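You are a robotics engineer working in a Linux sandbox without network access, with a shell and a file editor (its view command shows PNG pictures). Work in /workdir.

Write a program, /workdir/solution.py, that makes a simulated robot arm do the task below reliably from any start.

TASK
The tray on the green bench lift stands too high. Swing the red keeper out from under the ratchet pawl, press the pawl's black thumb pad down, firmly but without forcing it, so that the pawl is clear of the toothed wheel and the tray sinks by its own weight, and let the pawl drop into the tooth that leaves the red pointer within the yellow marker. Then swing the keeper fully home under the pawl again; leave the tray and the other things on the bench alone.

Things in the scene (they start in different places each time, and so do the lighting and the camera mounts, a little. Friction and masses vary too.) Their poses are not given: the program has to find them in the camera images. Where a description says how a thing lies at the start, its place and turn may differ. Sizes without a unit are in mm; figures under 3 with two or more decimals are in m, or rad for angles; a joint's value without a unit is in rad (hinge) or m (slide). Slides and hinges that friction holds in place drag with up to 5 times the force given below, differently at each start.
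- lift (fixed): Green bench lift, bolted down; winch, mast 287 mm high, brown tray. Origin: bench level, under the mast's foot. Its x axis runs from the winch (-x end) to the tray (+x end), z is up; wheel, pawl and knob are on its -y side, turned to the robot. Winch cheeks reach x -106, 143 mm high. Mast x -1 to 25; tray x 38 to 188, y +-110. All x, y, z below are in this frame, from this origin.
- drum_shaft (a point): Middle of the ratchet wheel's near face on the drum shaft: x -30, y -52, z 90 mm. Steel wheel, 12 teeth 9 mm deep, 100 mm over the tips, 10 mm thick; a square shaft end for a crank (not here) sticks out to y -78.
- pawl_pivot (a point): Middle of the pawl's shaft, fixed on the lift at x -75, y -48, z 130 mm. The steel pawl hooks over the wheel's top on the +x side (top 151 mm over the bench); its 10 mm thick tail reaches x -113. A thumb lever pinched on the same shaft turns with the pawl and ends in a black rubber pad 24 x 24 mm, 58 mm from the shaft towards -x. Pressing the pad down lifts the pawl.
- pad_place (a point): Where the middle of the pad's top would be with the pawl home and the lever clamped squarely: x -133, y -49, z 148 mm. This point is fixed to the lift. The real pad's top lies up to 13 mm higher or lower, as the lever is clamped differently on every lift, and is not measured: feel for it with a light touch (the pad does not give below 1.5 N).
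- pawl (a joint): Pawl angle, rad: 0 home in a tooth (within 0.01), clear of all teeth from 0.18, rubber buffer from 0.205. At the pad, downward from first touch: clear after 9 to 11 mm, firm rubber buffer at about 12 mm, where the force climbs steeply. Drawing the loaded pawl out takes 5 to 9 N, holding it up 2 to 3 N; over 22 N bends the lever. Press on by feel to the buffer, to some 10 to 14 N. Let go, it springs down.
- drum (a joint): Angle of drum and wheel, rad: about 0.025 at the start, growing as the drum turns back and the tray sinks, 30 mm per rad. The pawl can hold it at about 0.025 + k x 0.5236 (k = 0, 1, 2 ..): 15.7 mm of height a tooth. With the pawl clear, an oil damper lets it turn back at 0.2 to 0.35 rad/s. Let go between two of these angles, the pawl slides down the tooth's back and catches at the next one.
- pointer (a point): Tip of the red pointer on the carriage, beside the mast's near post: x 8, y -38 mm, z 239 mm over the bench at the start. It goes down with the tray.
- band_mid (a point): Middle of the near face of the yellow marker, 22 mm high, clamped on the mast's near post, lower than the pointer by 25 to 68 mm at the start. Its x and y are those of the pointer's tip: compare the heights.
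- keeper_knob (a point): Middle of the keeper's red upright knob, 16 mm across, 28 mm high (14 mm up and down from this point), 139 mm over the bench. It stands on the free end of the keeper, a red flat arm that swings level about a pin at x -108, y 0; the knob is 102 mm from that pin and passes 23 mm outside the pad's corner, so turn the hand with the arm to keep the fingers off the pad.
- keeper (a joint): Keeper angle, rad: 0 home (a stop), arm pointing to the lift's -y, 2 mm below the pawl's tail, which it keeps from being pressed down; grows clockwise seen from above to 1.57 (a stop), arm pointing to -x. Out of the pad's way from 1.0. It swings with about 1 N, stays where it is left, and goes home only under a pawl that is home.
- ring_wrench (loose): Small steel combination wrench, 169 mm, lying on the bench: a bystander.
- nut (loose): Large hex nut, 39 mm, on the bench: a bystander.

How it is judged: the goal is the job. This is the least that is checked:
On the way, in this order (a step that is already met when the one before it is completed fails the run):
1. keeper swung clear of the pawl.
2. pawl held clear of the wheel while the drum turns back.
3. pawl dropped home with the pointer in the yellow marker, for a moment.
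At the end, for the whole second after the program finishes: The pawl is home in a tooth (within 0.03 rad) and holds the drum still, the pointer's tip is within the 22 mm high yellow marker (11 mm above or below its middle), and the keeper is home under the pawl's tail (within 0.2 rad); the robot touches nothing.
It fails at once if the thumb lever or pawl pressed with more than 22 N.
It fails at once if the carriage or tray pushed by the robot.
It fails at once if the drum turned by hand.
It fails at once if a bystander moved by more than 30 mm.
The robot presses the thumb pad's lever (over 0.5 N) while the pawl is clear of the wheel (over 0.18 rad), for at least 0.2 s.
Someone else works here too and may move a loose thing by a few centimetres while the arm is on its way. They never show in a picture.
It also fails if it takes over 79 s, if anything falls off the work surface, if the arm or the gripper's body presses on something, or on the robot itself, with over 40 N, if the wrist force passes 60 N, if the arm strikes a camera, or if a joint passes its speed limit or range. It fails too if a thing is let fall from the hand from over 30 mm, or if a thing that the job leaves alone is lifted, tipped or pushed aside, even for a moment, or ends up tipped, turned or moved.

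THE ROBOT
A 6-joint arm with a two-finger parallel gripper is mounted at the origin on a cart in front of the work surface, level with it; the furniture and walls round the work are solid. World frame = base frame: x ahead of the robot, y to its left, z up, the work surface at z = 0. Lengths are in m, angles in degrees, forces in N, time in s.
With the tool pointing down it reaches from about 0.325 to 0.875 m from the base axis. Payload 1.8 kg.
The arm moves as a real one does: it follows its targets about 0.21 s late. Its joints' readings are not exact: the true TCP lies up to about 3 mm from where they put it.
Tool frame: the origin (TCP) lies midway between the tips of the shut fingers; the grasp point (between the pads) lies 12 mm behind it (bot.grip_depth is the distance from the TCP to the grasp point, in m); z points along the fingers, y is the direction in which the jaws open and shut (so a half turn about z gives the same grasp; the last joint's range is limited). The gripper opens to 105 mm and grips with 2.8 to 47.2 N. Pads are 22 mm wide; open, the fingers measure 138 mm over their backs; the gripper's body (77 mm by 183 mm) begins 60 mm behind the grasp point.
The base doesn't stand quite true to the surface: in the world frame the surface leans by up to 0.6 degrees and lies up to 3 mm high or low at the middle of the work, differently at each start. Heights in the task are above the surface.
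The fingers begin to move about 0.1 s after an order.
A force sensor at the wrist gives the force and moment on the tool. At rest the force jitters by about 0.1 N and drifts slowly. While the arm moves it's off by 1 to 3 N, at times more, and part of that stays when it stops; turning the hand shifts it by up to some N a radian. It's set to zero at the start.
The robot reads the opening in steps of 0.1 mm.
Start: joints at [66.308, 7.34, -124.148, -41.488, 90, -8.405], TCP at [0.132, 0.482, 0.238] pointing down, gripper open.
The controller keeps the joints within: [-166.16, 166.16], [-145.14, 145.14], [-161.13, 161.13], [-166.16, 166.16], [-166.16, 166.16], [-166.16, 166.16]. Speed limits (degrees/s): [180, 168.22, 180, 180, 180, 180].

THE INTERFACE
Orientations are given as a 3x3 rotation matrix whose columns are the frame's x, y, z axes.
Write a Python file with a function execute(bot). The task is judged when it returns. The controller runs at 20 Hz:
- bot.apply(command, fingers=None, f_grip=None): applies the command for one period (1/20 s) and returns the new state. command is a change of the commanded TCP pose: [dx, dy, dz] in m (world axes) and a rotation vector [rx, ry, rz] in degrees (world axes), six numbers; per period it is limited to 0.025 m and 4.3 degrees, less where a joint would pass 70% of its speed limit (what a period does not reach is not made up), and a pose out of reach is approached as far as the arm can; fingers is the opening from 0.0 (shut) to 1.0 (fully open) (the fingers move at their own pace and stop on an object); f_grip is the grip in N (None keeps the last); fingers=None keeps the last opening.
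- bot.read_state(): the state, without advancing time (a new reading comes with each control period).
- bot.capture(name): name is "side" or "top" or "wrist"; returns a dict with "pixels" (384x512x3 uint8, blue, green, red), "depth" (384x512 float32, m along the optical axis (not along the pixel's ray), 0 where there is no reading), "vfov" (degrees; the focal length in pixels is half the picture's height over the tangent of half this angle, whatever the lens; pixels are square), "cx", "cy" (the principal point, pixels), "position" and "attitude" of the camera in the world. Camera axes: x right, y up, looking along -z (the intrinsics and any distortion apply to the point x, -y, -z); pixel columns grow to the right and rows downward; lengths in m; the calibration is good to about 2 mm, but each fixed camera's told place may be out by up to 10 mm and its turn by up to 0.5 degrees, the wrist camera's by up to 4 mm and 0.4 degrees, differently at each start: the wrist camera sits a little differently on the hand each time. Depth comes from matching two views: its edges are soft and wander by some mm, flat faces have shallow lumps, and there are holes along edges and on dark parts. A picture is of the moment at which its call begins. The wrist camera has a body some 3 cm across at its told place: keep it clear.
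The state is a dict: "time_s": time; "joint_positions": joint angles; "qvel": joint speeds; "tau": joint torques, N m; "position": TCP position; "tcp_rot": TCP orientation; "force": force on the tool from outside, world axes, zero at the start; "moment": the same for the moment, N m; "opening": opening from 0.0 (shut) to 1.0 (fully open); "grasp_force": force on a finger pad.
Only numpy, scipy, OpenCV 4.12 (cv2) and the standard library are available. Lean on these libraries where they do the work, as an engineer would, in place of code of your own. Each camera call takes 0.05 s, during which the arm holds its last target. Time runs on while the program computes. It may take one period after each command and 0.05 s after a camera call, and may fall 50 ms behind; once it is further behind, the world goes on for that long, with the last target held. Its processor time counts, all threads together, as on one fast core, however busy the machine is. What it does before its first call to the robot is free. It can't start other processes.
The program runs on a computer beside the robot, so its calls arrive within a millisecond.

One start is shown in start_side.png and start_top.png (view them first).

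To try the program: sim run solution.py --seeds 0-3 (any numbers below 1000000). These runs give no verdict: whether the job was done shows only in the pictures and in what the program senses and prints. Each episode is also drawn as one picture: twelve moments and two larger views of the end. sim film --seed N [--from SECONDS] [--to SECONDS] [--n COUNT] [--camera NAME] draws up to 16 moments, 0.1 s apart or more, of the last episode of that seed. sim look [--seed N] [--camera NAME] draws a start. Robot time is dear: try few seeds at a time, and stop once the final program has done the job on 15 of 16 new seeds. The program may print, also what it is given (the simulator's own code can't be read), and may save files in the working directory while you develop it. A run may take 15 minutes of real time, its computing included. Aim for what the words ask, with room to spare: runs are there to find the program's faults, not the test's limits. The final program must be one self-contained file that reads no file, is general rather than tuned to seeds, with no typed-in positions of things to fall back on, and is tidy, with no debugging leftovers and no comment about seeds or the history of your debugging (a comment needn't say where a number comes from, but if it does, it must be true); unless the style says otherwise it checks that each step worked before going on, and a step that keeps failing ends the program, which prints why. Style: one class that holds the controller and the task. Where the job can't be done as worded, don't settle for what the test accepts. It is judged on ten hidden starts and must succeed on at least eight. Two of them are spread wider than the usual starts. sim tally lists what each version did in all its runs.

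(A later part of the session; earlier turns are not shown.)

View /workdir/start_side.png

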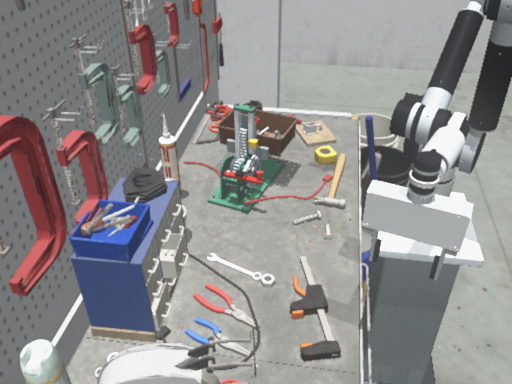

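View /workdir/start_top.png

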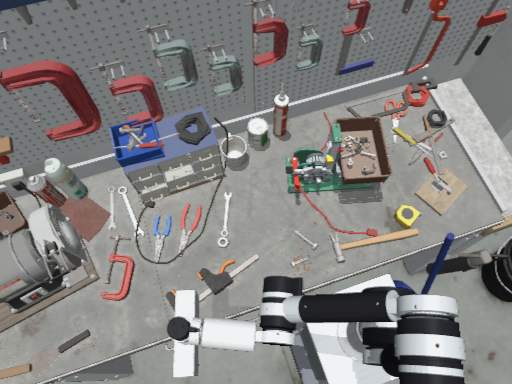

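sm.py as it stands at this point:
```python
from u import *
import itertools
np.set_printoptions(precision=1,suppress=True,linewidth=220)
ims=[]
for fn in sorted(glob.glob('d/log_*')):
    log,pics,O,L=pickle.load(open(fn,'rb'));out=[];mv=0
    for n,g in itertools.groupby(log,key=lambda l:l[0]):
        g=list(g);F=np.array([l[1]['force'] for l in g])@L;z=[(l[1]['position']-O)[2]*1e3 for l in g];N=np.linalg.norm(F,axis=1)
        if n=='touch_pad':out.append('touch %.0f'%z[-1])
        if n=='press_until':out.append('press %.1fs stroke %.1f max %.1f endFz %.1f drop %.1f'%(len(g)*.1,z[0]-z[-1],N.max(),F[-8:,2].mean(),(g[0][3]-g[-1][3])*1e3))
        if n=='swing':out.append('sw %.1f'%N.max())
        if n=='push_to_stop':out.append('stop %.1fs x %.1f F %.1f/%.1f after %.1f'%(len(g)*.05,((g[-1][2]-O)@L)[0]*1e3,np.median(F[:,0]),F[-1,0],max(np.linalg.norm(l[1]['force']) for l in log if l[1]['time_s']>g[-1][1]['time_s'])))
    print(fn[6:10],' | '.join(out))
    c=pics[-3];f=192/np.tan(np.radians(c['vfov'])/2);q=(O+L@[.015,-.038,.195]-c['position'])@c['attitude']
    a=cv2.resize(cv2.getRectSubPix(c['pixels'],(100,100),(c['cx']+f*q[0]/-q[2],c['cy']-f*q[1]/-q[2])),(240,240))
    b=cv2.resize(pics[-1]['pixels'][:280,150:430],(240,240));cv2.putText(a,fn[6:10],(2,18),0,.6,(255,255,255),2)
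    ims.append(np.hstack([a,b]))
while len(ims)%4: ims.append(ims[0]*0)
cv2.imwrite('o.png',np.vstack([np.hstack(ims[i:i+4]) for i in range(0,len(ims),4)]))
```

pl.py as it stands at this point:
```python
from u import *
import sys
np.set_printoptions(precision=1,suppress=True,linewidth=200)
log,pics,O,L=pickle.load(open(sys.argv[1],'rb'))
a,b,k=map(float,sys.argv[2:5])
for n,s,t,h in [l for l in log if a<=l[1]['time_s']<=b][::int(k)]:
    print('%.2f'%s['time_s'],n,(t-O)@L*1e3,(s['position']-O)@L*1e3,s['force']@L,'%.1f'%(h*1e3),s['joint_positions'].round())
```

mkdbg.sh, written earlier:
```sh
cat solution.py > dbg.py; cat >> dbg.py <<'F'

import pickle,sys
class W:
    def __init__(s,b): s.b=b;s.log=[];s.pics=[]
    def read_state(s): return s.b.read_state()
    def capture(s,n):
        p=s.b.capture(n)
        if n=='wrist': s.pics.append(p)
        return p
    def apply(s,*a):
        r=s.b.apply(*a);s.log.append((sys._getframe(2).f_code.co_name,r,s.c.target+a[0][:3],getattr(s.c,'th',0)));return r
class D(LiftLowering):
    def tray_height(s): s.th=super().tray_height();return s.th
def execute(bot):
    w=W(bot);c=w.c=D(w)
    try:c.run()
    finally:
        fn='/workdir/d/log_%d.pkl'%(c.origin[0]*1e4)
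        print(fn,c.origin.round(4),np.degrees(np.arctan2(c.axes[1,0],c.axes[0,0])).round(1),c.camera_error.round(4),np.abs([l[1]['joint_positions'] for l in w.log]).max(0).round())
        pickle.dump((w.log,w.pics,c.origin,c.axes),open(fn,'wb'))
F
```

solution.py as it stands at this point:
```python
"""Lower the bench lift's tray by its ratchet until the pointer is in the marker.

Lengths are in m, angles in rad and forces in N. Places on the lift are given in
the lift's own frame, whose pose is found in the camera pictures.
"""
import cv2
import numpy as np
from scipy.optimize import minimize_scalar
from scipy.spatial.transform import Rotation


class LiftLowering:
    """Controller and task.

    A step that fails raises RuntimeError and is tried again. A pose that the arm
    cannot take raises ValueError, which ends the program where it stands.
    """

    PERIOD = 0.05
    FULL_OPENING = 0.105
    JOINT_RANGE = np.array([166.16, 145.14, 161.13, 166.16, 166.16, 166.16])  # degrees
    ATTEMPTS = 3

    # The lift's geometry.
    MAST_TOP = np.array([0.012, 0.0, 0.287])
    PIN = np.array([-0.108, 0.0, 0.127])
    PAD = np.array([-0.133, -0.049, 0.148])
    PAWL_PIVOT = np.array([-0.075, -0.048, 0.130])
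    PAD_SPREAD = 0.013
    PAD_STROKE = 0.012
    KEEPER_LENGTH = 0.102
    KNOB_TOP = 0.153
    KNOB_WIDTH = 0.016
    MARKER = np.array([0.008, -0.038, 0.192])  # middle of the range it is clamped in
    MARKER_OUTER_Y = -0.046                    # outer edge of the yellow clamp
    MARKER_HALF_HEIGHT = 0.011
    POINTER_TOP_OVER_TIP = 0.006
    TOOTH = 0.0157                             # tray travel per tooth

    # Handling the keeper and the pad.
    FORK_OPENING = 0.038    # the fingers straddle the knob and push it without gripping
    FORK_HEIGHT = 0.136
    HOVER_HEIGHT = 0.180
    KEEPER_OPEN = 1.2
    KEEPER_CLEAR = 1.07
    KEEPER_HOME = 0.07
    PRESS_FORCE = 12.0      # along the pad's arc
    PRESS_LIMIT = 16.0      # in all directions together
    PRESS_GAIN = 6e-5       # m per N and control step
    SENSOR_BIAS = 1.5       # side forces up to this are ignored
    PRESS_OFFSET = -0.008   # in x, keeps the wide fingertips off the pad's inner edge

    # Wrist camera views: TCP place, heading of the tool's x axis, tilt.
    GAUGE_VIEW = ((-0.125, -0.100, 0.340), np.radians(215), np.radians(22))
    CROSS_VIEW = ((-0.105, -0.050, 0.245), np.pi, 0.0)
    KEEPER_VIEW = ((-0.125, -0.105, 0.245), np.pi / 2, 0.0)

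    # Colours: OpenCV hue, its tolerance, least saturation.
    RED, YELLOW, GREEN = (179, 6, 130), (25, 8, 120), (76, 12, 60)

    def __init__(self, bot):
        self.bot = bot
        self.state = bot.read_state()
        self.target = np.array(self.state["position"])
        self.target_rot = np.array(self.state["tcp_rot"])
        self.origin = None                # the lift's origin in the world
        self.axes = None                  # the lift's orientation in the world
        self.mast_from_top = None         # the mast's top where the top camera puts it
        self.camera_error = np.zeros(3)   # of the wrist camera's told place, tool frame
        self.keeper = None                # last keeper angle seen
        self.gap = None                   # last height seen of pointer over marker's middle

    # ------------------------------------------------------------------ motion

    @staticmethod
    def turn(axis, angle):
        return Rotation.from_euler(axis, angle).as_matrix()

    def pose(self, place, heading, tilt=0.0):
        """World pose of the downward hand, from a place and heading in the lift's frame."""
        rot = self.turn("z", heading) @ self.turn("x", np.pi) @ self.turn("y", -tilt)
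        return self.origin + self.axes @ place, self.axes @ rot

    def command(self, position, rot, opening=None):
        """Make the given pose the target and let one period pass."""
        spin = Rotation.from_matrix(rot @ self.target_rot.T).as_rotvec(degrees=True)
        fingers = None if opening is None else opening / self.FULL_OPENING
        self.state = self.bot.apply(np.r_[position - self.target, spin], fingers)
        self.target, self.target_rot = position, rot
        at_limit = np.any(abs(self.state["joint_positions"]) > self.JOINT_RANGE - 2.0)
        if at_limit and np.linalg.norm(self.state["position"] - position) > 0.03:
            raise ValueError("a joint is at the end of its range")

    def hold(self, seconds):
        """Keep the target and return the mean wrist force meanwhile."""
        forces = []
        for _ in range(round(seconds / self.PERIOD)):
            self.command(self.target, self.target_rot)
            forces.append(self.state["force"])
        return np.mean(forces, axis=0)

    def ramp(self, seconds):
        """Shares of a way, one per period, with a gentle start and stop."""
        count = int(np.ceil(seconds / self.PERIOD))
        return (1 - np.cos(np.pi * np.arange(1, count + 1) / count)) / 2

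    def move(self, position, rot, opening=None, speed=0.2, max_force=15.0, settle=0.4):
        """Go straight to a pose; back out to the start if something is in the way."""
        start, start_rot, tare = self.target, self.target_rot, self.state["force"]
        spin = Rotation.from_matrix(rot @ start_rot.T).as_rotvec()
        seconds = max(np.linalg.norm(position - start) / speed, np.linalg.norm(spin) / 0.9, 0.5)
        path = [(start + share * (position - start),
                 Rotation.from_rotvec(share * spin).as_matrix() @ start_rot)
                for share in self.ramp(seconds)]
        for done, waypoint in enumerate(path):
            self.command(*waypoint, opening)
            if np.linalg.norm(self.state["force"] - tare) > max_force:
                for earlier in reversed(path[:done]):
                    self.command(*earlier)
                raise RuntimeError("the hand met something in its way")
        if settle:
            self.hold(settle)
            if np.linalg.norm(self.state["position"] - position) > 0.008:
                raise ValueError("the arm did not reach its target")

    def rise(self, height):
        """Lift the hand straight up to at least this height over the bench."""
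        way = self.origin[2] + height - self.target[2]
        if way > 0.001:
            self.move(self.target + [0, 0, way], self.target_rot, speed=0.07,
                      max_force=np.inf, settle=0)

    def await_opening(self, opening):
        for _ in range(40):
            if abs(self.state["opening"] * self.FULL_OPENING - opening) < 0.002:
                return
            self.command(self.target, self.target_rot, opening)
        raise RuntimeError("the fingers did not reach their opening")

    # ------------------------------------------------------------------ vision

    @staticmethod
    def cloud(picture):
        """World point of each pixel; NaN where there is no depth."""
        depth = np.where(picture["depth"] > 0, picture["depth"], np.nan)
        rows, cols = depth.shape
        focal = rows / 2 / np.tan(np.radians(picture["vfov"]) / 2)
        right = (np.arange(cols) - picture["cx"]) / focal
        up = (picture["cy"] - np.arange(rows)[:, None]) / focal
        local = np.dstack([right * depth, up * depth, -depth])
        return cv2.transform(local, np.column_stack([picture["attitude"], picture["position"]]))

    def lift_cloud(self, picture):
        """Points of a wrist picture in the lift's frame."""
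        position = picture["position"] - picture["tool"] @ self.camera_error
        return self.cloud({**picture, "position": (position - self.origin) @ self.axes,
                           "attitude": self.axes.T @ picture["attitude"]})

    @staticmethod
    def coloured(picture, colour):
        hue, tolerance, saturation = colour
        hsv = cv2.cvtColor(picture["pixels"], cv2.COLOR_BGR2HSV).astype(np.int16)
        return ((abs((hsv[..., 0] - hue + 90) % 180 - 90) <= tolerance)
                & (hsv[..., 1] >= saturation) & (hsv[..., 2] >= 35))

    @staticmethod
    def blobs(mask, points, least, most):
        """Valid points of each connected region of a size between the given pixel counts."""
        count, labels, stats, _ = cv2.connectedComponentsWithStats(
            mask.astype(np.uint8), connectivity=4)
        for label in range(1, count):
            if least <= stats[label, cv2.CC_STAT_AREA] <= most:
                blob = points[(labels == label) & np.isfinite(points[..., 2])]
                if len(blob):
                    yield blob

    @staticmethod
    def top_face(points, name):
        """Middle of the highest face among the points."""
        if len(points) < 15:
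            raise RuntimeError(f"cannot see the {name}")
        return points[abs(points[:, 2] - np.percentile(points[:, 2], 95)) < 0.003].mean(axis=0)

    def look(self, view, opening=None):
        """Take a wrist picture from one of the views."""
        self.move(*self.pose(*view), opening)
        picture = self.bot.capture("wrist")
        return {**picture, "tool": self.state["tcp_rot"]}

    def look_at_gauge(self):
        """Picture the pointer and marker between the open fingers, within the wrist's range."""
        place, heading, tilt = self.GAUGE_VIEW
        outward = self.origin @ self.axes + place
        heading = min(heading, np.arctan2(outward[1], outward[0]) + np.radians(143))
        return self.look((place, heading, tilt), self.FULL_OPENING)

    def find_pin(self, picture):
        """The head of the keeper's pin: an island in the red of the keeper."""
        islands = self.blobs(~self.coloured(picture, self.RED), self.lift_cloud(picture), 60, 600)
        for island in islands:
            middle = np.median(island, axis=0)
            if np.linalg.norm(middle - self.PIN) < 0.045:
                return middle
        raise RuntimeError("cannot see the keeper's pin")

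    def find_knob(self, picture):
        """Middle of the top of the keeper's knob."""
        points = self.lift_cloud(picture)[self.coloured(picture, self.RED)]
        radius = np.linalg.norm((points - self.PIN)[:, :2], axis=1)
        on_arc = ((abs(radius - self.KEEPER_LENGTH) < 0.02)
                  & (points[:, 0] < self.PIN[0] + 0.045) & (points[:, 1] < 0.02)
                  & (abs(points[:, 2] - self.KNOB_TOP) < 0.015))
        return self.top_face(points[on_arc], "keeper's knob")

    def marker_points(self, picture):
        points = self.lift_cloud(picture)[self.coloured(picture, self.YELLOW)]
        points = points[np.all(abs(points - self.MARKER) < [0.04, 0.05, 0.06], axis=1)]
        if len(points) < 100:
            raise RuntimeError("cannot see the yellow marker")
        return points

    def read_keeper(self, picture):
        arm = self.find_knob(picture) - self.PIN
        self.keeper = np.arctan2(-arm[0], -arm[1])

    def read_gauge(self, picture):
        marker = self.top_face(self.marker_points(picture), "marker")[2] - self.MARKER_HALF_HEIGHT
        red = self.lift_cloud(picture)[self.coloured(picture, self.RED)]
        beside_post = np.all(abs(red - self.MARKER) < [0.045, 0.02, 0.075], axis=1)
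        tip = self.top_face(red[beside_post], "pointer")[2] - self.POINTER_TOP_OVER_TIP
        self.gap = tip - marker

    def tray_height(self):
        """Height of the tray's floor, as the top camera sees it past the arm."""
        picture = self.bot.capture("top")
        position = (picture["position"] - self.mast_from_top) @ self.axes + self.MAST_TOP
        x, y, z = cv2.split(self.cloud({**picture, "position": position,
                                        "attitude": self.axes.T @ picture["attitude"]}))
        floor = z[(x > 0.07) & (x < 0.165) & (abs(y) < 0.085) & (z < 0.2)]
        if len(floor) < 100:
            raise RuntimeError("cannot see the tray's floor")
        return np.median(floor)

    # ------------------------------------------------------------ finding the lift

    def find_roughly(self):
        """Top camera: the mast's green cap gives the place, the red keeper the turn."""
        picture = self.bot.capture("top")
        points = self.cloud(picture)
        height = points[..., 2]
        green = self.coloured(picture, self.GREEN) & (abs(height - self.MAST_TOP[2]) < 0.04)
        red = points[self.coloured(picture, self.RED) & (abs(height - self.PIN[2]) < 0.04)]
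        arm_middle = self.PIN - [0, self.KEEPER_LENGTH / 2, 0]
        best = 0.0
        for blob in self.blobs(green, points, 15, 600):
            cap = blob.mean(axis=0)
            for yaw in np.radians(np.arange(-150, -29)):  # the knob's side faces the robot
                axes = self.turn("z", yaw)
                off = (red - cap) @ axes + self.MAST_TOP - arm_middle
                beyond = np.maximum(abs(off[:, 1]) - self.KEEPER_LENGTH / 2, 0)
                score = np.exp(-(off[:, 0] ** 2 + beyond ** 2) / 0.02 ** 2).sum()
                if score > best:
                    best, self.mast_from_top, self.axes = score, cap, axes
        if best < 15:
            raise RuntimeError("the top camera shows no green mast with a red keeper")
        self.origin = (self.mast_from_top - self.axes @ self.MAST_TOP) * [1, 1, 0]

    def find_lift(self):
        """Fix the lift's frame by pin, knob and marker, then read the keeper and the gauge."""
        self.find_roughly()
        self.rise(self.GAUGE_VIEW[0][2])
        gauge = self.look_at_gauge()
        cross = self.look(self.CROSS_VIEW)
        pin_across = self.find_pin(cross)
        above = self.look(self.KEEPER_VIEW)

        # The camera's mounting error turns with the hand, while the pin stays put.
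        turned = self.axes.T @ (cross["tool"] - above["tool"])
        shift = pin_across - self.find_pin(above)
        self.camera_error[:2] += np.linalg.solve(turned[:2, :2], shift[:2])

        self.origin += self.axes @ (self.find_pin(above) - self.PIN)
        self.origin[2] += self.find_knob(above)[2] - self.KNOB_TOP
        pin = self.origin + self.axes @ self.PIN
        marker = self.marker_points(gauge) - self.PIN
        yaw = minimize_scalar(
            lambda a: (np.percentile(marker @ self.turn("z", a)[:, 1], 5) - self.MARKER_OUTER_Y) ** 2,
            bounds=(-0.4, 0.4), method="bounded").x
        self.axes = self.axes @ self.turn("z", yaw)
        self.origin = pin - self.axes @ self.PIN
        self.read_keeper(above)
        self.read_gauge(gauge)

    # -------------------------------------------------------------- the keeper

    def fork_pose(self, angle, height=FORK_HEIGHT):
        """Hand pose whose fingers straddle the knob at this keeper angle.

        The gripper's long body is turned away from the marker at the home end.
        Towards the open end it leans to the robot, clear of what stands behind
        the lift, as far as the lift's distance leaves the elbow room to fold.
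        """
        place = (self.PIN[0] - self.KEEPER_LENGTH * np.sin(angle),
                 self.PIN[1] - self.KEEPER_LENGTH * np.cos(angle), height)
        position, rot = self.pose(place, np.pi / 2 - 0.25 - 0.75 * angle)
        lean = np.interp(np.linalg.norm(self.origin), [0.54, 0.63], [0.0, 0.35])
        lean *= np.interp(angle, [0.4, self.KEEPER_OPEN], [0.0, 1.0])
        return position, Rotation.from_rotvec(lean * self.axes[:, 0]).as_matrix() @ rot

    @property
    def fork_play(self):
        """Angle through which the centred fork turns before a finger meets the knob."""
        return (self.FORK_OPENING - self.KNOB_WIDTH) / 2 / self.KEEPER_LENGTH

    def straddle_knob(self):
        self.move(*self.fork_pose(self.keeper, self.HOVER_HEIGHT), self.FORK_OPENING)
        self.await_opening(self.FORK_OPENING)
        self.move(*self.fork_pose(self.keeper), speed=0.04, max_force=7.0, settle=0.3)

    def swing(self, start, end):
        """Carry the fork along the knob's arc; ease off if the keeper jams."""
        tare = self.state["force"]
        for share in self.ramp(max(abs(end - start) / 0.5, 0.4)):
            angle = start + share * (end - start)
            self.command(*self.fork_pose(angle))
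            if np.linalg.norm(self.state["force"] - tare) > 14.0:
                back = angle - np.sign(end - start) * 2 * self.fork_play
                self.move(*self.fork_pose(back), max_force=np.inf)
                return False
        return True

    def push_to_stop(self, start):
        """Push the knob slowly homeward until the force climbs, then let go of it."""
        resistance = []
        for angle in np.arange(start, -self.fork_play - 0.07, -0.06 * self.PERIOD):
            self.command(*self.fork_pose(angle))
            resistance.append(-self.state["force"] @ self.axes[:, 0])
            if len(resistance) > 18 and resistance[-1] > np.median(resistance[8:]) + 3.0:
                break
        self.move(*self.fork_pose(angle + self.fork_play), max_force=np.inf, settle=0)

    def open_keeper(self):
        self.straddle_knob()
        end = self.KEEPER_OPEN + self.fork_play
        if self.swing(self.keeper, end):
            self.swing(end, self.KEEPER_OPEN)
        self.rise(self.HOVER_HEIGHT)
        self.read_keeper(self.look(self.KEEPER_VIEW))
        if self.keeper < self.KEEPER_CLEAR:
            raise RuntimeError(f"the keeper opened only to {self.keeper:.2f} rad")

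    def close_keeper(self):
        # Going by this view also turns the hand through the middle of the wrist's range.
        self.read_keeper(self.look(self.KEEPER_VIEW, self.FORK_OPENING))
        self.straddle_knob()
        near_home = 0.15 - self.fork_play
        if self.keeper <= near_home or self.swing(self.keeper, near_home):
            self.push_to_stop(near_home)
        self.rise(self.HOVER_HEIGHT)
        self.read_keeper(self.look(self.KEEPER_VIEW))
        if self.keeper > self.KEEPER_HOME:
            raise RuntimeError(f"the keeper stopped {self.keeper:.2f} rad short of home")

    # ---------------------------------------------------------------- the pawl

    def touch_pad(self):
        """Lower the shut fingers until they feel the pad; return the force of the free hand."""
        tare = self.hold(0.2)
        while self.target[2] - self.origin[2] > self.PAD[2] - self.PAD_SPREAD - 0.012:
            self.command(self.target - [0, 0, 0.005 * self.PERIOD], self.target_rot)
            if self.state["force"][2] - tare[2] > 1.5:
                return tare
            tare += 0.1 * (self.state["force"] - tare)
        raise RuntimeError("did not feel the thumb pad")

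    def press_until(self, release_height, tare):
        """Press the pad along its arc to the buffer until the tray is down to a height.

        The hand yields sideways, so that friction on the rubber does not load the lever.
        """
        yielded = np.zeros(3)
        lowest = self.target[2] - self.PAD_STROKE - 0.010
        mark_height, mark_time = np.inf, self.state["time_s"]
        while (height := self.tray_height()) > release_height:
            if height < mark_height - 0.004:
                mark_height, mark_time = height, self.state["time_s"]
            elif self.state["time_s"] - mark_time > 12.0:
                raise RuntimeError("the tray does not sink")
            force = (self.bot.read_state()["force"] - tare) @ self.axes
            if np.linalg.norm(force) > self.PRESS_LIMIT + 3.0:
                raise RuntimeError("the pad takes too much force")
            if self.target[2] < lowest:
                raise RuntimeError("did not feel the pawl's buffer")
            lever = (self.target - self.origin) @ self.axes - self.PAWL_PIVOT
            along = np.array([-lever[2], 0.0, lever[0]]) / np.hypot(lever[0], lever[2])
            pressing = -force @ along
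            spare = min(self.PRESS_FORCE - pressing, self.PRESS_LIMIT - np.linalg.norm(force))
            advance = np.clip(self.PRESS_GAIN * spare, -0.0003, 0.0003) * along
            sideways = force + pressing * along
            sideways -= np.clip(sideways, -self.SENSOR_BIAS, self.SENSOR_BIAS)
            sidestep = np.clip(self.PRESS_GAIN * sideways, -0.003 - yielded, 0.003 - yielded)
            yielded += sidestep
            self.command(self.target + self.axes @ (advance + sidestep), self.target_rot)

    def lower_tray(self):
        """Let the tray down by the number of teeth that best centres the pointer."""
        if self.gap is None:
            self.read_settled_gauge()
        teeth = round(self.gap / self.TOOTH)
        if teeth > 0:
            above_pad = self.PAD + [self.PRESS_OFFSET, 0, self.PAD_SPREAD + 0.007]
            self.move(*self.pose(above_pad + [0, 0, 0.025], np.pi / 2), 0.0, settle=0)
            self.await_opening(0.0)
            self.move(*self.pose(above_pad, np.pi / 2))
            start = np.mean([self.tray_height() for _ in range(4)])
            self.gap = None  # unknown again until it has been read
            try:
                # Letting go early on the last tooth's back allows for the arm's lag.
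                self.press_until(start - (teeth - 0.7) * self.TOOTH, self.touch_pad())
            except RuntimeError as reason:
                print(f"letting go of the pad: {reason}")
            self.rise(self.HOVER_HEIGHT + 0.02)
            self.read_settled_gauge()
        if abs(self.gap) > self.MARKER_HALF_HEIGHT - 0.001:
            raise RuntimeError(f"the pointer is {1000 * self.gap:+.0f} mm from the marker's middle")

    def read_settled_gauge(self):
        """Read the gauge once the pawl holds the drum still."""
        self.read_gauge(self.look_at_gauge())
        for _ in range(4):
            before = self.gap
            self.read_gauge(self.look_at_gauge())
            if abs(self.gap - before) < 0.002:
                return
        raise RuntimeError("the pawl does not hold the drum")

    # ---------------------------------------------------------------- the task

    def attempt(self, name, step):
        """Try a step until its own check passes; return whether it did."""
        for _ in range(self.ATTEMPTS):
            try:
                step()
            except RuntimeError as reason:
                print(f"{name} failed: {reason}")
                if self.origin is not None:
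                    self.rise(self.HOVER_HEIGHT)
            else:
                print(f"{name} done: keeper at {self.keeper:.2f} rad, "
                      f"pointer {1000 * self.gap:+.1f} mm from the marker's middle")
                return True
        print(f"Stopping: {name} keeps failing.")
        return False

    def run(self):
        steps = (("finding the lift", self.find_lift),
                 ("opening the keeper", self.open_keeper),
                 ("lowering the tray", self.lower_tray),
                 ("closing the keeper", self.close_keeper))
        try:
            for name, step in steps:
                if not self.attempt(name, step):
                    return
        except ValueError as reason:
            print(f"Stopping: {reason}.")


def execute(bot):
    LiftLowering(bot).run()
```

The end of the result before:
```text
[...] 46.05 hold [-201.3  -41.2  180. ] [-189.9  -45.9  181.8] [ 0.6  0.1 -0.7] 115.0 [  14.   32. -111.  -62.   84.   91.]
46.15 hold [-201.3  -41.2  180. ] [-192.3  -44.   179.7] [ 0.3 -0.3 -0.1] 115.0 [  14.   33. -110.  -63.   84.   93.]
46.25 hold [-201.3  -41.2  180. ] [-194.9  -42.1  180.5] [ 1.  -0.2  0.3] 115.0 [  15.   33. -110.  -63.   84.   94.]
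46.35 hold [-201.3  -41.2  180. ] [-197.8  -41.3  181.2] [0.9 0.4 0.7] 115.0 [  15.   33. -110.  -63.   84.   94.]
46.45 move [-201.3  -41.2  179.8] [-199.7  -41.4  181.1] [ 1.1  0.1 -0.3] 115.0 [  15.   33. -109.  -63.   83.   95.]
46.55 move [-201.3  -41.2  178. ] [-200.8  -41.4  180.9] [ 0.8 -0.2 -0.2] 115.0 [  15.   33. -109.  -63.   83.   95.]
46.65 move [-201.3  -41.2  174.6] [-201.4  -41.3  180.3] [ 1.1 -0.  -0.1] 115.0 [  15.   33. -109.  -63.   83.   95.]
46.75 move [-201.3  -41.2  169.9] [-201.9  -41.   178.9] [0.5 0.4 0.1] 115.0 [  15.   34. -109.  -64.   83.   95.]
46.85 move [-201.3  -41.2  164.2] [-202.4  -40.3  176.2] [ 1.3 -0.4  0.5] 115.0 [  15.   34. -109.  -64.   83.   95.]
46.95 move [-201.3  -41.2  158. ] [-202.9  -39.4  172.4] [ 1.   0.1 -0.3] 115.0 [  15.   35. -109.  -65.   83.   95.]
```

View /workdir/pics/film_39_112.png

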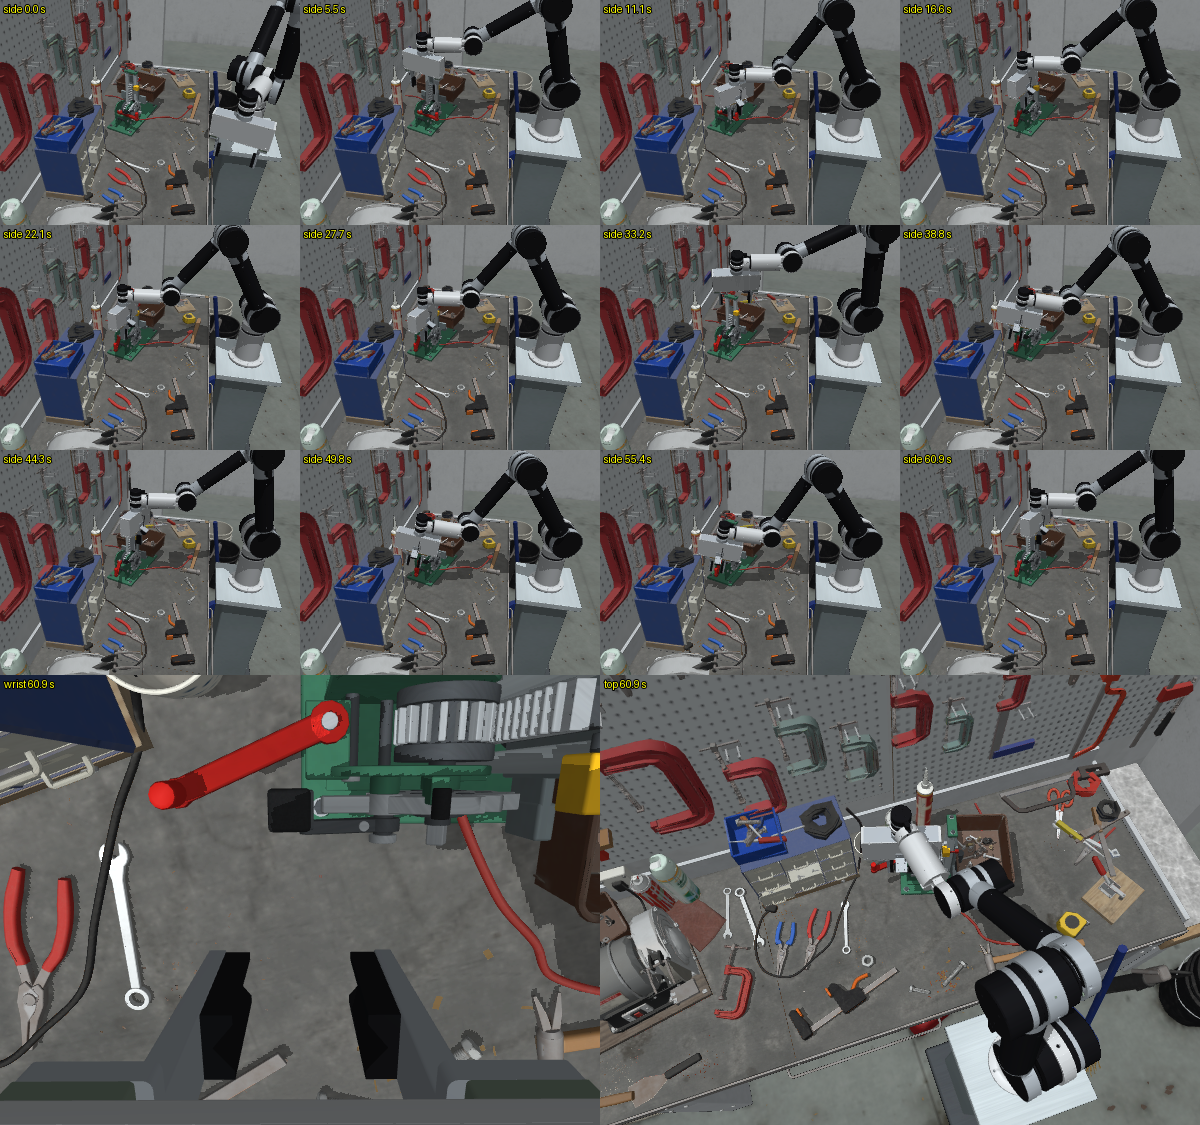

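```bash
cd /workdir; python3 - <<'E'
s=open('solution.py').read()
def rep(a,b):
    global s
    assert a in s,a
    s=s.replace(a,b)
rep('import cv2\n','from itertools import product\n\nimport cv2\n')
rep("    # The lift's geometry.\n",'''    # Boxes round the gripper's body and the wrist camera: middle and half size, tool frame.
    HAND_BOXES = (((0.0, 0.0, -0.105), (0.039, 0.092, 0.034)),
                  ((0.074, 0.0, -0.153), (0.02, 0.02, 0.02)))
    WANTED_CLEARANCE = 0.035

    # The lift's geometry.
''')
rep("KEEPER_OPEN = 1.2","KEEPER_OPEN = 1.17");rep("KEEPER_CLEAR = 1.07","KEEPER_CLEAR = 1.06")
rep("        self.keeper = None ",'''        self.fork_lean = None             # of the hand at the keeper's open end
        self.press_heading = None         # of the hand on the pad
        self.keeper = None ''')
rep("        self.camera_error = np.zeros","        self.scene = None                 # top picture taken with the arm out of the way\n        self.camera_error = np.zeros")
rep('''        picture = self.bot.capture("top")
        position = (picture["position"] - self.mast_from_top) @ self.axes + self.MAST_TOP
        x, y, z = cv2.split(self.cloud({**picture, "position": position,
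                                        "attitude": self.axes.T @ picture["attitude"]}))
''','''        x, y, z = cv2.split(self.top_cloud(self.bot.capture("top")))
''')
rep('''    @staticmethod
    def coloured''','''    def top_cloud(self, picture):
        """Points of a top picture in the lift's frame."""
        position = (picture["position"] - self.mast_from_top) @ self.axes + self.MAST_TOP
        return self.cloud({**picture, "position": position,
                           "attitude": self.axes.T @ picture["attitude"]})

    @staticmethod
    def coloured''')
s=s.replace("lift_cloud","wrist_cloud")
rep('''        self.origin = (self.mast_from_top - self.axes @ self.MAST_TOP) * [1, 1, 0]
''','''        self.origin = (self.mast_from_top - self.axes @ self.MAST_TOP) * [1, 1, 0]
        self.scene = picture
''')
rep("        self.find_roughly()\n","        if self.scene is None:\n            self.find_roughly()\n")
rep('''        self.read_gauge(gauge)

''','''        self.read_gauge(gauge)
        self.plan_hand()

    # ------------------------------------------------------------ room for the hand

    def obstacles(self):
        """Points on what stands tall near the keeper, thinned and rid of stray readings."""
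        points = self.top_cloud(self.scene).reshape(-1, 3)
        near = np.linalg.norm((points - self.PIN)[:, :2], axis=1) < 0.26
        points = points[near & (points[:, 2] > 0.185) & (points[:, 2] < 0.4)]
        _, cell, counts = np.unique(np.floor(points / 0.012), axis=0,
                                    return_inverse=True, return_counts=True)
        sums = np.column_stack([np.bincount(cell.ravel(), values) for values in points.T])
        seen = (sums / counts[:, None])[counts >= 3]
        mast_edge = np.linspace([-0.01, self.MARKER_OUTER_Y, 0.16],
                                [-0.01, self.MARKER_OUTER_Y, self.MAST_TOP[2]], 10)
        return self.origin + np.vstack([seen, mast_edge]) @ self.axes.T

    def clearance(self, pose, obstacles):
        local = (obstacles - pose[0]) @ pose[1]
        return min(np.linalg.norm(np.maximum(abs(local - middle) - half, 0), axis=1).min()
                   for middle, half in self.HAND_BOXES)

    def plan_hand(self):
        """Choose the plainest ways to hold the hand that keep it off the surroundings."""
        obstacles = self.obstacles()
        arc = np.linspace(0.3, self.KEEPER_OPEN + self.fork_play, 9)

        def roomiest(options, poses, name):
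            rooms = [min(self.clearance(pose, obstacles) for pose in poses(option))
                     for option in options]
            if max(rooms) < 0.002:
                raise RuntimeError(f"there is no room for the hand at the {name}")
            return options[np.argmax(np.minimum(rooms, self.WANTED_CLEARANCE))]

        leans = sorted(product((0.0, 0.15, 0.3, 0.45), (0.0, 0.15, 0.3)), key=np.linalg.norm)
        self.fork_lean = roomiest(
            leans, lambda lean: [self.fork_pose(angle, lean=lean) for angle in arc], "keeper")
        lowest = self.PAD + [self.PRESS_OFFSET, 0, -self.PAD_SPREAD - self.PAD_STROKE]
        self.press_heading = roomiest(
            np.radians([90, 105, 120, 135]), lambda heading: [self.pose(lowest, heading)], "pad")

''')
a=s.index("    def fork_pose");b=s.index("    @property")
s=s[:a]+'''    def fork_pose(self, angle, height=FORK_HEIGHT, lean=None):
        """Hand pose whose fingers straddle the knob at this keeper angle.

        At the home end the hand is upright, its long body turned away from the marker.
        Further out it leans about the knob, by angles about the lift's x and y axes.
        """
        place = (self.PIN[0] - self.KEEPER_LENGTH * np.sin(angle),
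                 self.PIN[1] - self.KEEPER_LENGTH * np.cos(angle), height)
        position, rot = self.pose(place, np.pi / 2 - 0.25 - 0.75 * angle)
        full_lean = self.axes[:, :2] @ (lean or self.fork_lean)
        tilt = Rotation.from_rotvec(np.interp(angle, [0.15, 0.9], [0, 1]) * full_lean).as_matrix()
        contact = np.array([0, 0, 0.007])
        return position + contact - tilt @ contact, tilt @ rot

'''+s[b:]
rep("[0, 0, 0.025], np.pi / 2)","[0, 0, 0.025], self.press_heading)");rep("(above_pad, np.pi / 2)","(above_pad, self.press_heading)")
rep("WANTED_CLEARANCE = 0.035","WANTED_CLEARANCE = 0.03")
rep("abs(end - start) / 0.5","abs(end - start) / 0.4")
open('solution.py','w').write(s)
open('scan.py','w').write(s+'''
def execute(bot):
    import time
    c=LiftLowering(bot);c.find_roughly();t=time.process_time()
    try:c.plan_hand()
    except RuntimeError as e: print(e,c.origin);return
    t=time.process_time()-t;o=c.obstacles();arc=np.linspace(.3,1.28,9)
    print(c.origin[:2].round(3),np.degrees(np.arctan2(c.axes[1,0],c.axes[0,0])).round(),len(o),c.fork_lean,[round(1e3*min(c.clearance(c.fork_pose(a,lean=l),o) for a in arc)) for l in((0,0),c.fork_lean)],np.degrees(c.press_heading).round(),round(1e3*c.clearance(c.pose(c.PAD+[-.008,0,-.025],c.press_heading),o)),round(t,2))
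''')
E
sed -i 's/c.camera_error.round(4)/c.fork_lean,np.degrees(c.press_heading)/' mkdbg.sh; sh mkdbg.sh; sim run scan.py --seeds 5,112,200-239 | grep -v -e peaks -e printed | paste - -
```

```text
seed 5: ran (1.35 s)	    [ 0.647 -0.155] -110.0 865 (0.45, 0.0) [0, 26] 90.0 37 0.04
seed 112: ran (1.35 s)	    [0.597 0.022] -113.0 954 (0.15, 0.3) [0, 17] 120.0 33 0.05
seed 200: ran (1.35 s)	    [0.521 0.062] -104.0 408 (0.15, 0.0) [22, 33] 90.0 39 0.03
seed 201: ran (1.35 s)	    [ 0.672 -0.152] -109.0 915 (0.45, 0.0) [0, 18] 90.0 25 0.04
seed 202: ran (1.35 s)	    [ 0.563 -0.066] -88.0 192 (0.0, 0.0) [65, 65] 90.0 39 0.02
seed 203: ran (1.35 s)	    [ 0.616 -0.057] -105.0 791 (0.0, 0.0) [65, 65] 90.0 39 0.05
seed 204: ran (1.35 s)	    [0.543 0.093] -105.0 583 (0.15, 0.15) [16, 31] 90.0 39 0.04
seed 205: ran (1.42 s, 0.07 s of it while the program computed)	    [ 0.667 -0.183] -109.0 920 (0.45, 0.3) [0, 18] 105.0 29 0.06
seed 206: ran (1.35 s)	    [ 0.507 -0.112] -99.0 106 (0.0, 0.0) [65, 65] 90.0 39 0.04
seed 207: ran (1.35 s)	    [ 0.587 -0.149] -92.0 597 (0.0, 0.0) [65, 65] 90.0 39 0.03
seed 208: ran (1.35 s)	    [ 0.637 -0.118] -90.0 413 (0.0, 0.0) [65, 65] 90.0 39 0.03
seed 209: ran (1.35 s)	    [ 0.621 -0.081] -107.0 850 (0.0, 0.0) [60, 60] 90.0 39 0.05
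seed 210: ran (1.35 s)	    [ 0.572 -0.159] -98.0 536 (0.0, 0.0) [65, 65] 90.0 39 0.04
seed 211: ran (1.35 s)	    [ 0.605 -0.001] -88.0 771 (0.15, 0.0) [19, 31] 90.0 39 0.04
seed 212: ran (1.35 s)	    [ 0.56  -0.142] -84.0 178 (0.0, 0.0) [65, 65] 90.0 39 0.03
seed 213: ran (1.35 s)	    [0.6   0.037] -93.0 852 (0.45, 0.15) [0, 30] 90.0 39 0.04
seed 214: ran (1.35 s)	    [ 0.559 -0.123] -81.0 135 (0.0, 0.0) [65, 65] 90.0 39 0.03
seed 215: ran (1.35 s)	    [ 0.615 -0.177] -78.0 603 (0.0, 0.0) [65, 65] 90.0 39 0.04
seed 216: ran (1.35 s)	    [ 0.562 -0.051] -86.0 172 (0.0, 0.0) [65, 65] 90.0 39 0.04
seed 217: ran (1.35 s)	    [ 0.654 -0.082] -85.0 785 (0.0, 0.0) [65, 65] 90.0 39 0.04
seed 218: ran (1.4 s, 0.05 s of it while the program computed)	    [ 0.574 -0.069] -88.0 445 (0.0, 0.0) [65, 65] 90.0 39 0.04
seed 219: ran (1.35 s)	    [ 0.6   -0.121] -73.0 401 (0.0, 0.0) [65, 65] 90.0 39 0.03
seed 220: ran (1.35 s)	    [ 0.555 -0.109] -74.0 113 (0.0, 0.0) [65, 65] 90.0 39 0.04
seed 221: ran (1.35 s)	    [ 0.569 -0.034] -88.0 479 (0.0, 0.0) [65, 65] 90.0 39 0.03
seed 222: ran (1.35 s)	    [0.583 0.019] -79.0 353 (0.0, 0.0) [65, 65] 90.0 39 0.04
seed 223: ran (1.35 s)	    [ 0.591 -0.166] -101.0 674 (0.0, 0.0) [62, 62] 90.0 39 0.04
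seed 224: ran (1.35 s)	    [ 0.593 -0.098] -104.0 694 (0.0, 0.0) [65, 65] 90.0 39 0.03
seed 225: ran (1.35 s)	    [ 0.603 -0.006] -102.0 816 (0.0, 0.3) [7, 32] 90.0 39 0.04
seed 226: ran (1.35 s)	    [ 0.587 -0.058] -82.0 252 (0.0, 0.0) [65, 65] 90.0 39 0.05
seed 227: ran (1.35 s)	    [ 0.529 -0.118] -94.0 114 (0.0, 0.0) [65, 65] 90.0 39 0.04
seed 228: ran (1.35 s)	    [ 0.638 -0.165] -94.0 834 (0.0, 0.0) [36, 36] 90.0 39 0.04
seed 229: ran (1.35 s)	    [0.616 0.027] -100.0 945 (0.45, 0.3) [0, 9] 105.0 35 0.04
seed 230: ran (1.35 s)	    [ 0.567 -0.132] -78.0 136 (0.0, 0.0) [65, 65] 90.0 39 0.03
seed 231: ran (1.35 s)	    [ 0.583 -0.023] -94.0 574 (0.0, 0.0) [38, 38] 90.0 39 0.05
seed 232: ran (1.35 s)	    [ 0.513 -0.08 ] -97.0 114 (0.0, 0.0) [65, 65] 90.0 39 0.04
seed 233: ran (1.35 s)	    [ 0.589 -0.005] -96.0 750 (0.15, 0.15) [16, 34] 90.0 39 0.04
seed 234: ran (1.35 s)	    [ 0.607 -0.03 ] -101.0 908 (0.0, 0.3) [14, 36] 90.0 39 0.04
seed 235: ran (1.35 s)	    [ 0.542 -0.097] -110.0 405 (0.0, 0.0) [65, 65] 90.0 39 0.04
seed 236: ran (1.35 s)	    [ 0.596 -0.097] -86.0 568 (0.0, 0.0) [65, 65] 90.0 39 0.04
seed 237: ran (1.35 s)	    [ 0.585 -0.061] -84.0 575 (0.0, 0.0) [65, 65] 90.0 39 0.05
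seed 238: ran (1.35 s)	    [ 0.568 -0.015] -91.0 734 (0.0, 0.0) [35, 35] 90.0 39 0.05
seed 239: ran (1.35 s)	    [ 0.588 -0.118] -97.0 610 (0.0, 0.0) [65, 65] 90.0 39 0.05
42 run
```

```bash
cd /workdir; rm d/log*; sim run dbg.py --seeds 112,205,213,229 | grep -v -e printed; python3 sm.py
```

```text
seed 112: ran (49.35 s)
  peaks (forces smoothed over 0.04 s; joint_speed as a share of its limit): {'wrist_N': 16.07, 'joint_speed': 0.46}
    finding the lift done: keeper at 0.10 rad, pointer +33.0 mm from the marker's middle
    opening the keeper done: keeper at 1.21 rad, pointer +33.0 mm from the marker's middle
    lowering the tray done: keeper at 1.21 rad, pointer +1.1 mm from the marker's middle
    closing the keeper done: keeper at -0.01 rad, pointer +1.1 mm from the marker's middle
    /workdir/d/log_5995.pkl [ 0.5996  0.0118 -0.0035] -106.2 (0.45, 0.3) 90.0 [ 66.  50. 125. 112.  97.  98.]
seed 205: ran (50.5 s)
  peaks (forces smoothed over 0.04 s; joint_speed as a share of its limit): {'wrist_N': 13.96, 'joint_speed': 0.45}
    finding the lift done: keeper at 0.10 rad, pointer +37.2 mm from the marker's middle
    opening the keeper done: keeper at 1.20 rad, pointer +37.2 mm from the marker's middle
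    lowering the tray done: keeper at 1.20 rad, pointer +5.4 mm from the marker's middle
    closing the keeper done: keeper at -0.00 rad, pointer +5.4 mm from the marker's middle
    /workdir/d/log_6678.pkl [ 6.678e-01 -1.852e-01  2.000e-04] -105.6 (0.45, 0.3) 90.0 [ 66.  50. 124. 103. 104. 114.]
seed 213: ran (48.15 s)
  peaks (forces smoothed over 0.04 s; joint_speed as a share of its limit): {'wrist_N': 14.02, 'joint_speed': 0.45}
    finding the lift done: keeper at -0.00 rad, pointer +30.9 mm from the marker's middle
    opening the keeper done: keeper at 1.20 rad, pointer +30.9 mm from the marker's middle
    lowering the tray done: keeper at 1.20 rad, pointer +0.4 mm from the marker's middle
    closing the keeper done: keeper at -0.01 rad, pointer +0.4 mm from the marker's middle
    /workdir/d/log_6052.pkl [ 6.053e-01  2.900e-02 -1.000e-04] -93.8 (0.45, 0.3) 90.0 [ 66.  48. 131. 116. 101. 104.]
seed 229: ran (47.85 s)
  peaks (forces smoothed over 0.04 s; joint_speed as a share of its limit): {'wrist_N': 14.08, 'joint_speed': 0.46}
    finding the lift done: keeper at 0.13 rad, pointer +38.0 mm from the marker's middle
    opening the keeper done: keeper at 1.21 rad, pointer +38.0 mm from the marker's middle
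    lowering the tray done: keeper at 1.21 rad, pointer +6.2 mm from the marker's middle
    closing the keeper done: keeper at 0.01 rad, pointer +6.2 mm from the marker's middle
    /workdir/d/log_6220.pkl [ 0.622   0.0144 -0.0028] -95.7 (0.45, 0.3) 90.0 [ 66.  49. 128. 113. 100. 104.]
seed 112 drawn, picture: /workdir/pics/film_86_112.png
seed 205 drawn, picture: /workdir/pics/film_86_205.png
seed 213 drawn, picture: /workdir/pics/film_86_213.png
seed 229 drawn, picture: /workdir/pics/film_86_229.png
4 run
5995 sw 4.0 | touch 153 | press 7.6s stroke 11.9 max 16.5 endFz 14.4 drop 19.2 | sw 4.3 | stop 3.1s x -94.0 F -1.0/-4.1 after 7.8
6052 sw 6.2 | touch 155 | press 6.5s stroke 12.2 max 14.1 endFz 13.9 drop 19.0 | sw 8.7 | stop 3.2s x -93.4 F -3.9/-7.5 after 9.8
6220 sw 10.1 | touch 152 | press 6.1s stroke 11.6 max 14.6 endFz 13.9 drop 17.9 | sw 8.2 | stop 2.8s x -95.5 F -4.6/-8.4 after 11.6
6678 sw 7.3 | touch 148 | press 6.9s stroke 11.7 max 14.5 endFz 13.5 drop 18.8 | sw 7.6 | stop 3.0s x -94.3 F -2.5/-6.5 after 10.7
```

```bash
cd /workdir; python3 pl.py d/log_6220.pkl 9 16 3 | cut -c1-95; sim film --seed 229 --from 12 --to 14.5 --n 4 --camera side
```

View /workdir/pics/film_86_229.png

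```text
9.00 move [-121.4 -101.1  179.8] [-123.7 -101.   183.3] [-2.1 -2.1 -0.2] 0.0 [   8.   21. -120.
9.15 move [-121.4 -101.1  176.5] [-122.6 -100.8  181.9] [-2.9 -1.5 -0.2] 0.0 [   8.   21. -120.
9.30 move [-121.4 -101.1  169.9] [-122.2 -100.7  179. ] [-2.1 -1.   0.1] 0.0 [   8.   22. -120.
9.45 move [-121.4 -101.1  161.1] [-122.  -100.7  173.1] [-2.5 -1.5  0.3] 0.0 [   8.   22. -120.
9.60 move [-121.4 -101.1  151.8] [-122.  -100.9  164.8] [-2.3 -1.  -0.2] 0.0 [   8.   23. -121.
9.75 move [-121.4 -101.1  143.6] [-122.  -100.9  155.7] [-2.6 -1.5 -0.6] 0.0 [   8.   25. -121.
9.90 move [-121.4 -101.1  138. ] [-121.9 -101.   147.2] [-2.  -1.5  0.2] 0.0 [   8.   26. -122.
10.05 move [-121.4 -101.1  136. ] [-121.9 -101.1  140.9] [-2.6 -1.5  0. ] 0.0 [   8.   27. -122
10.20 hold [-121.4 -101.1  136. ] [-121.9 -101.1  137.8] [-2.5 -1.5  0.1] 0.0 [   8.   27. -122
10.35 hold [-121.4 -101.1  136. ] [-122.  -100.9  137.4] [-2.7 -1.3  0.5] 0.0 [   8.   27. -122
10.50 swing [-122.2 -101.   136. ] [-122.  -100.8  137.3] [-2.6 -1.6 -0.1] 0.0 [   8.   27. -12
10.65 swing [-124.5 -100.6  136. ] [-122.  -100.9  136.9] [-2.6 -1.5  0.1] 0.0 [   8.   27. -12
10.80 swing [-128.3  -99.8  136. ] [-122.4  -99.1  137.6] [-2.5 -1.2  0.4] 0.0 [   8.   28. -12
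10.95 swing [-133.4  -98.4  136. ] [-124.4  -98.2  137.3] [-1.8 -1.7 -0.6] 0.0 [   8.   28. -12
11.10 swing [-139.7  -96.4  136. ] [-128.1  -96.7  137.2] [-1.7 -1.  -0.2] 0.0 [   8.   29. -12
11.25 swing [-146.8  -93.6  136.1] [-133.5  -94.8  137.1] [ 0.2 -3.7  2.3] 0.0 [   8.   30. -12
11.40 swing [-154.6  -89.9  136.2] [-140.3  -92.4  137.1] [-0.4 -5.   2.1] 0.0 [   8.   31. -12
11.55 swing [-162.6  -85.2  136.3] [-147.9  -88.9  137.2] [-1.2 -5.3  1.3] 0.0 [   9.   33. -12
11.70 swing [-170.5  -79.6  136.4] [-155.9  -84.4  137.4] [-1.2 -4.7  1. ] 0.0 [   9.   35. -12
11.85 swing [-178.1  -73.2  136.6] [-163.9  -79.1  137.6] [-1.3 -4.8  2.1] 0.0 [   9.   38. -12
12.00 swing [-185.   -66.2  136.8] [-171.1  -73.5  137.4] [-0.9 -2.   1.8] 0.0 [   9.   41. -12
12.15 swing [-191.  -59.  137.] [-177.   -69.9  134.9] [-0.6 -2.5  2.2] 0.0 [   9.   44. -128. 
12.30 swing [-195.8  -52.1  137. ] [-182.9  -63.9  132.4] [-0.8 -3.   0.4] 0.0 [   9.   47. -12
12.45 swing [-199.8  -45.4  137. ] [-188.5  -57.1  132.8] [-2.6 -4.   0.3] 0.0 [  10.   48. -12
12.60 swing [-202.7  -39.4  137. ] [-192.9  -51.   133.8] [-2.7 -3.8 -6.5] 0.0 [  10.   49. -12
12.75 swing [-204.9  -34.4  137. ] [-196.6  -44.9  133.9] [-3.9 -4.6 -8.1] 0.0 [  10.   49. -12
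12.90 swing [-206.4  -30.4  137. ] [-199.6  -39.2  134.1] [-3.6 -3.5 -7.7] 0.0 [  10.   49. -12
13.05 swing [-207.3  -27.8  137. ] [-203.7  -32.3  137.5] [-3.  -2.8 -1.1] 0.0 [  10.   49. -12
13.20 swing [-207.6  -26.5  137. ] [-206.3  -28.5  139. ] [-1.7 -2.2 -1.7] 0.0 [  11.   49. -11
13.35 swing [-207.2  -28.   137. ] [-207.5  -26.7  138.8] [-0.7 -1.4  1.2] 0.0 [  11.   49. -11
13.50 swing [-205.2  -33.6  137. ] [-207.9  -26.7  138.7] [-0.9 -1.8  0.7] 0.0 [  11.   49. -11
13.65 swing [-203.9  -36.8  137. ] [-207.1  -29.8  136.8] [-3.8 -0.1 -0. ] 0.0 [  11.   49. -11
13.80 move [-203.9  -36.8  142.4] [-205.6  -35.1  134.8] [-3.4 -0.6  0.3] 0.0 [  11.   49. -120
13.95 move [-203.9  -36.8  155.9] [-205.1  -36.7  138.9] [-3.4 -1.2 -1.1] 0.0 [  11.   49. -121
14.10 move [-203.9  -36.8  170.7] [-205.2  -36.4  152.6] [-2.9 -1.3 -0.6] 0.0 [  11.   47. -121
14.25 move [-203.9  -36.8  179.4] [-205.3  -36.2  168.1] [-4.3 -0.5 -0.1] 0.0 [  11.   44. -122
14.40 move [-202.9  -37.7  180.8] [-205.2  -36.3  178.7] [-3.4 -0.6  0.6] 0.0 [  11.   42. -122
14.55 move [-197.9  -42.   185. ] [-205.   -38.2  180. ] [-3.6 -0.8  0.1] 0.0 [  11.   42. -122
14.70 move [-189.1  -49.6  192.2] [-203.5  -43.2  181.4] [-3.8 -1.1 -0.5] 0.0 [  10.   40. -122
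14.85 move [-177.5  -59.6  201.8] [-196.3  -49.1  187.4] [-3.2  0.3 -0.8] 0.0 [  10.   36. -123
15.00 move [-164.5  -70.9  212.5] [-185.7  -57.8  196.1] [-2.8 -0.2 -0.2] 0.0 [   9.   31. -123
15.15 move [-151.4  -82.2  223.2] [-173.2  -71.9  203.3] [-1.9 -1.7 -2. ] 0.0 [   8.   26. -123
15.30 move [-139.9  -92.2  232.8] [-160.4  -82.6  214.7] [-3.1 -0.1  0.6] 0.0 [   8.   21. -121
15.45 move [-131.   -99.8  240. ] [-148.2  -92.8  225. ] [-1.3 -1.1  0.2] 0.0 [   8.   18. -119
15.60 move [-126.  -104.1  244.2] [-136.7 -100.8  233.1] [-2.4 -1.1 -0.5] 0.0 [   8.   15. -118
15.75 hold [-125. -105.  245.] [-128.5 -105.9  238.5] [-1.7 -1.4  0.3] 0.0 [   8.   14. -117.  
15.90 hold [-125. -105.  245.] [-124.8 -107.1  241.6] [-1.7 -1.   0.1] 0.0 [   8.   14. -116.  
picture: /workdir/pics/part_2_229.png
```

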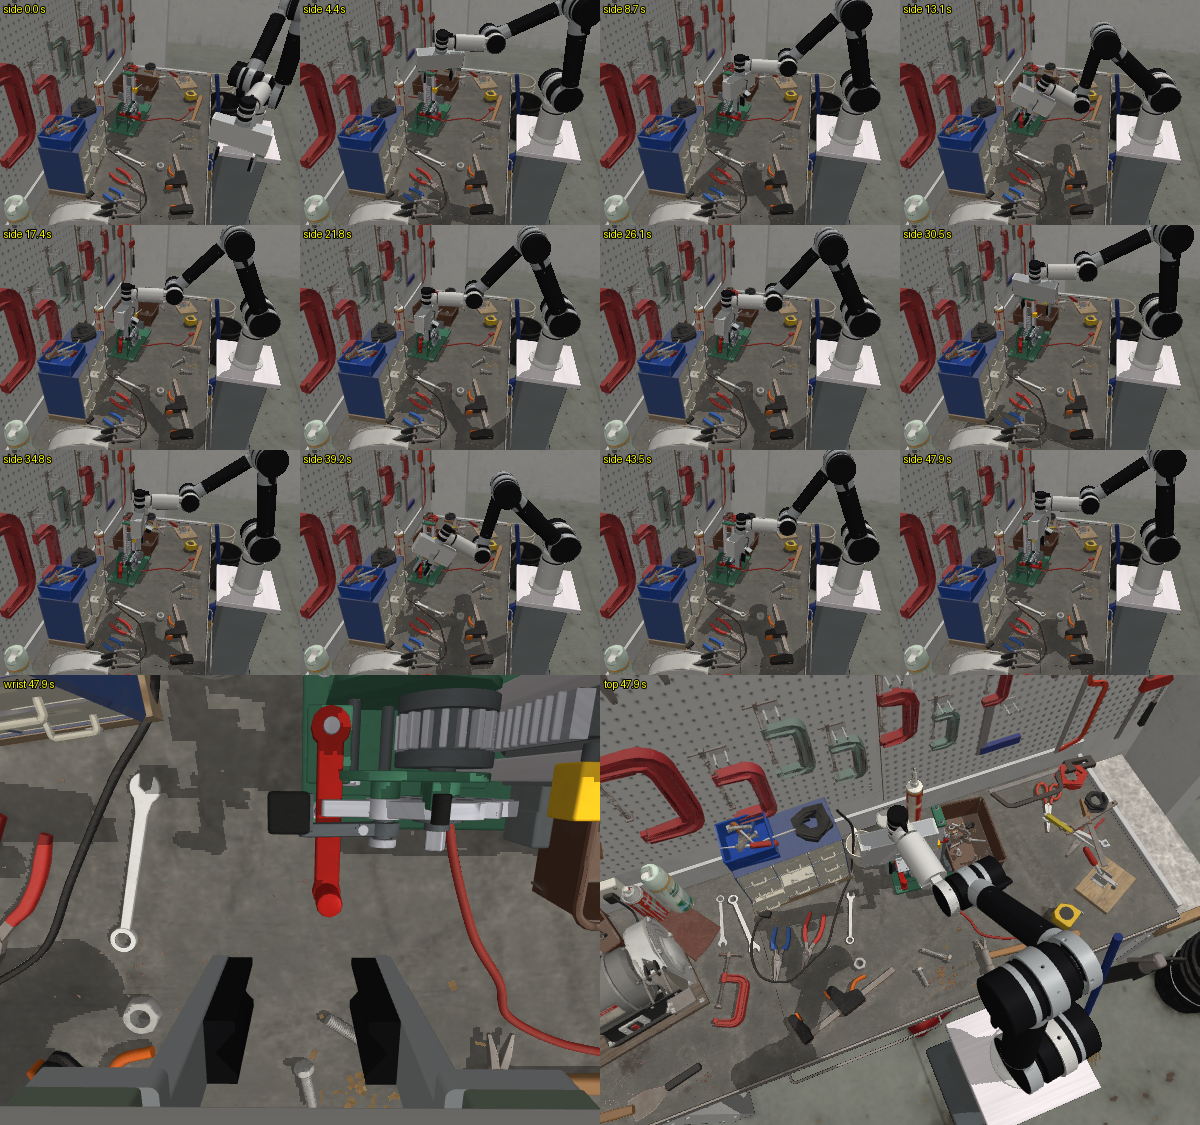

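```bash
cd /workdir; python3 - <<'E'
s=open('solution.py').read()
def rep(a,b):
    global s
    assert s.count(a)==1,a
    s=s.replace(a,b)
rep("    FORK_HEIGHT = 0.136\n","    FORK_HEIGHT = 0.136\n    FORK_RAISE = 0.005      # on the way out, when a leaning hand's lower finger pushes\n")
rep("def straddle_knob(self):","def straddle_knob(self, height=FORK_HEIGHT):")
rep("self.fork_pose(self.keeper), speed","self.fork_pose(self.keeper, height), speed")
rep("def swing(self, start, end):","def swing(self, start, end, height=FORK_HEIGHT):")
rep("ease off if the keeper jams.","if it jams, ease off and return False.")
rep('''(end - start)
            self.command(*self.fork_pose(angle))''','''(end - start)
            self.command(*self.fork_pose(angle, height))''')
rep("self.fork_pose(back)","self.fork_pose(back, height)")
rep('''        self.straddle_knob()
        end = self.KEEPER_OPEN + self.fork_play
        if self.swing(self.keeper, end):
            self.swing(end, self.KEEPER_OPEN)
''','''        height = self.FORK_HEIGHT + self.FORK_RAISE
        end = self.KEEPER_OPEN + self.fork_play
        self.straddle_knob(height)
        if self.swing(self.keeper, end, height):
            self.swing(end, self.KEEPER_OPEN, height)
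''')
open('solution.py','w').write(s)
E
rm d/log*; sh mkdbg.sh; sim run dbg.py --seeds 229 | grep -v -e printed; python3 sm.py
```

```text
seed 229: ran (47.75 s)
  peaks (forces smoothed over 0.04 s; joint_speed as a share of its limit): {'wrist_N': 14.31, 'joint_speed': 0.46}
    finding the lift done: keeper at 0.13 rad, pointer +38.0 mm from the marker's middle
    opening the keeper done: keeper at 1.20 rad, pointer +38.0 mm from the marker's middle
    lowering the tray done: keeper at 1.20 rad, pointer +5.8 mm from the marker's middle
    closing the keeper done: keeper at 0.01 rad, pointer +5.8 mm from the marker's middle
    /workdir/d/log_6220.pkl [ 0.622   0.0144 -0.0028] -95.7 (0.45, 0.3) 90.0 [ 66.  49. 128. 113. 100. 104.]
seed 229 drawn, picture: /workdir/pics/film_87_229.png
1 run
6220 sw 6.4 | touch 152 | press 6.3s stroke 11.6 max 14.6 endFz 14.0 drop 18.9 | sw 8.0 | stop 2.8s x -95.5 F -4.6/-8.2 after 11.6
```

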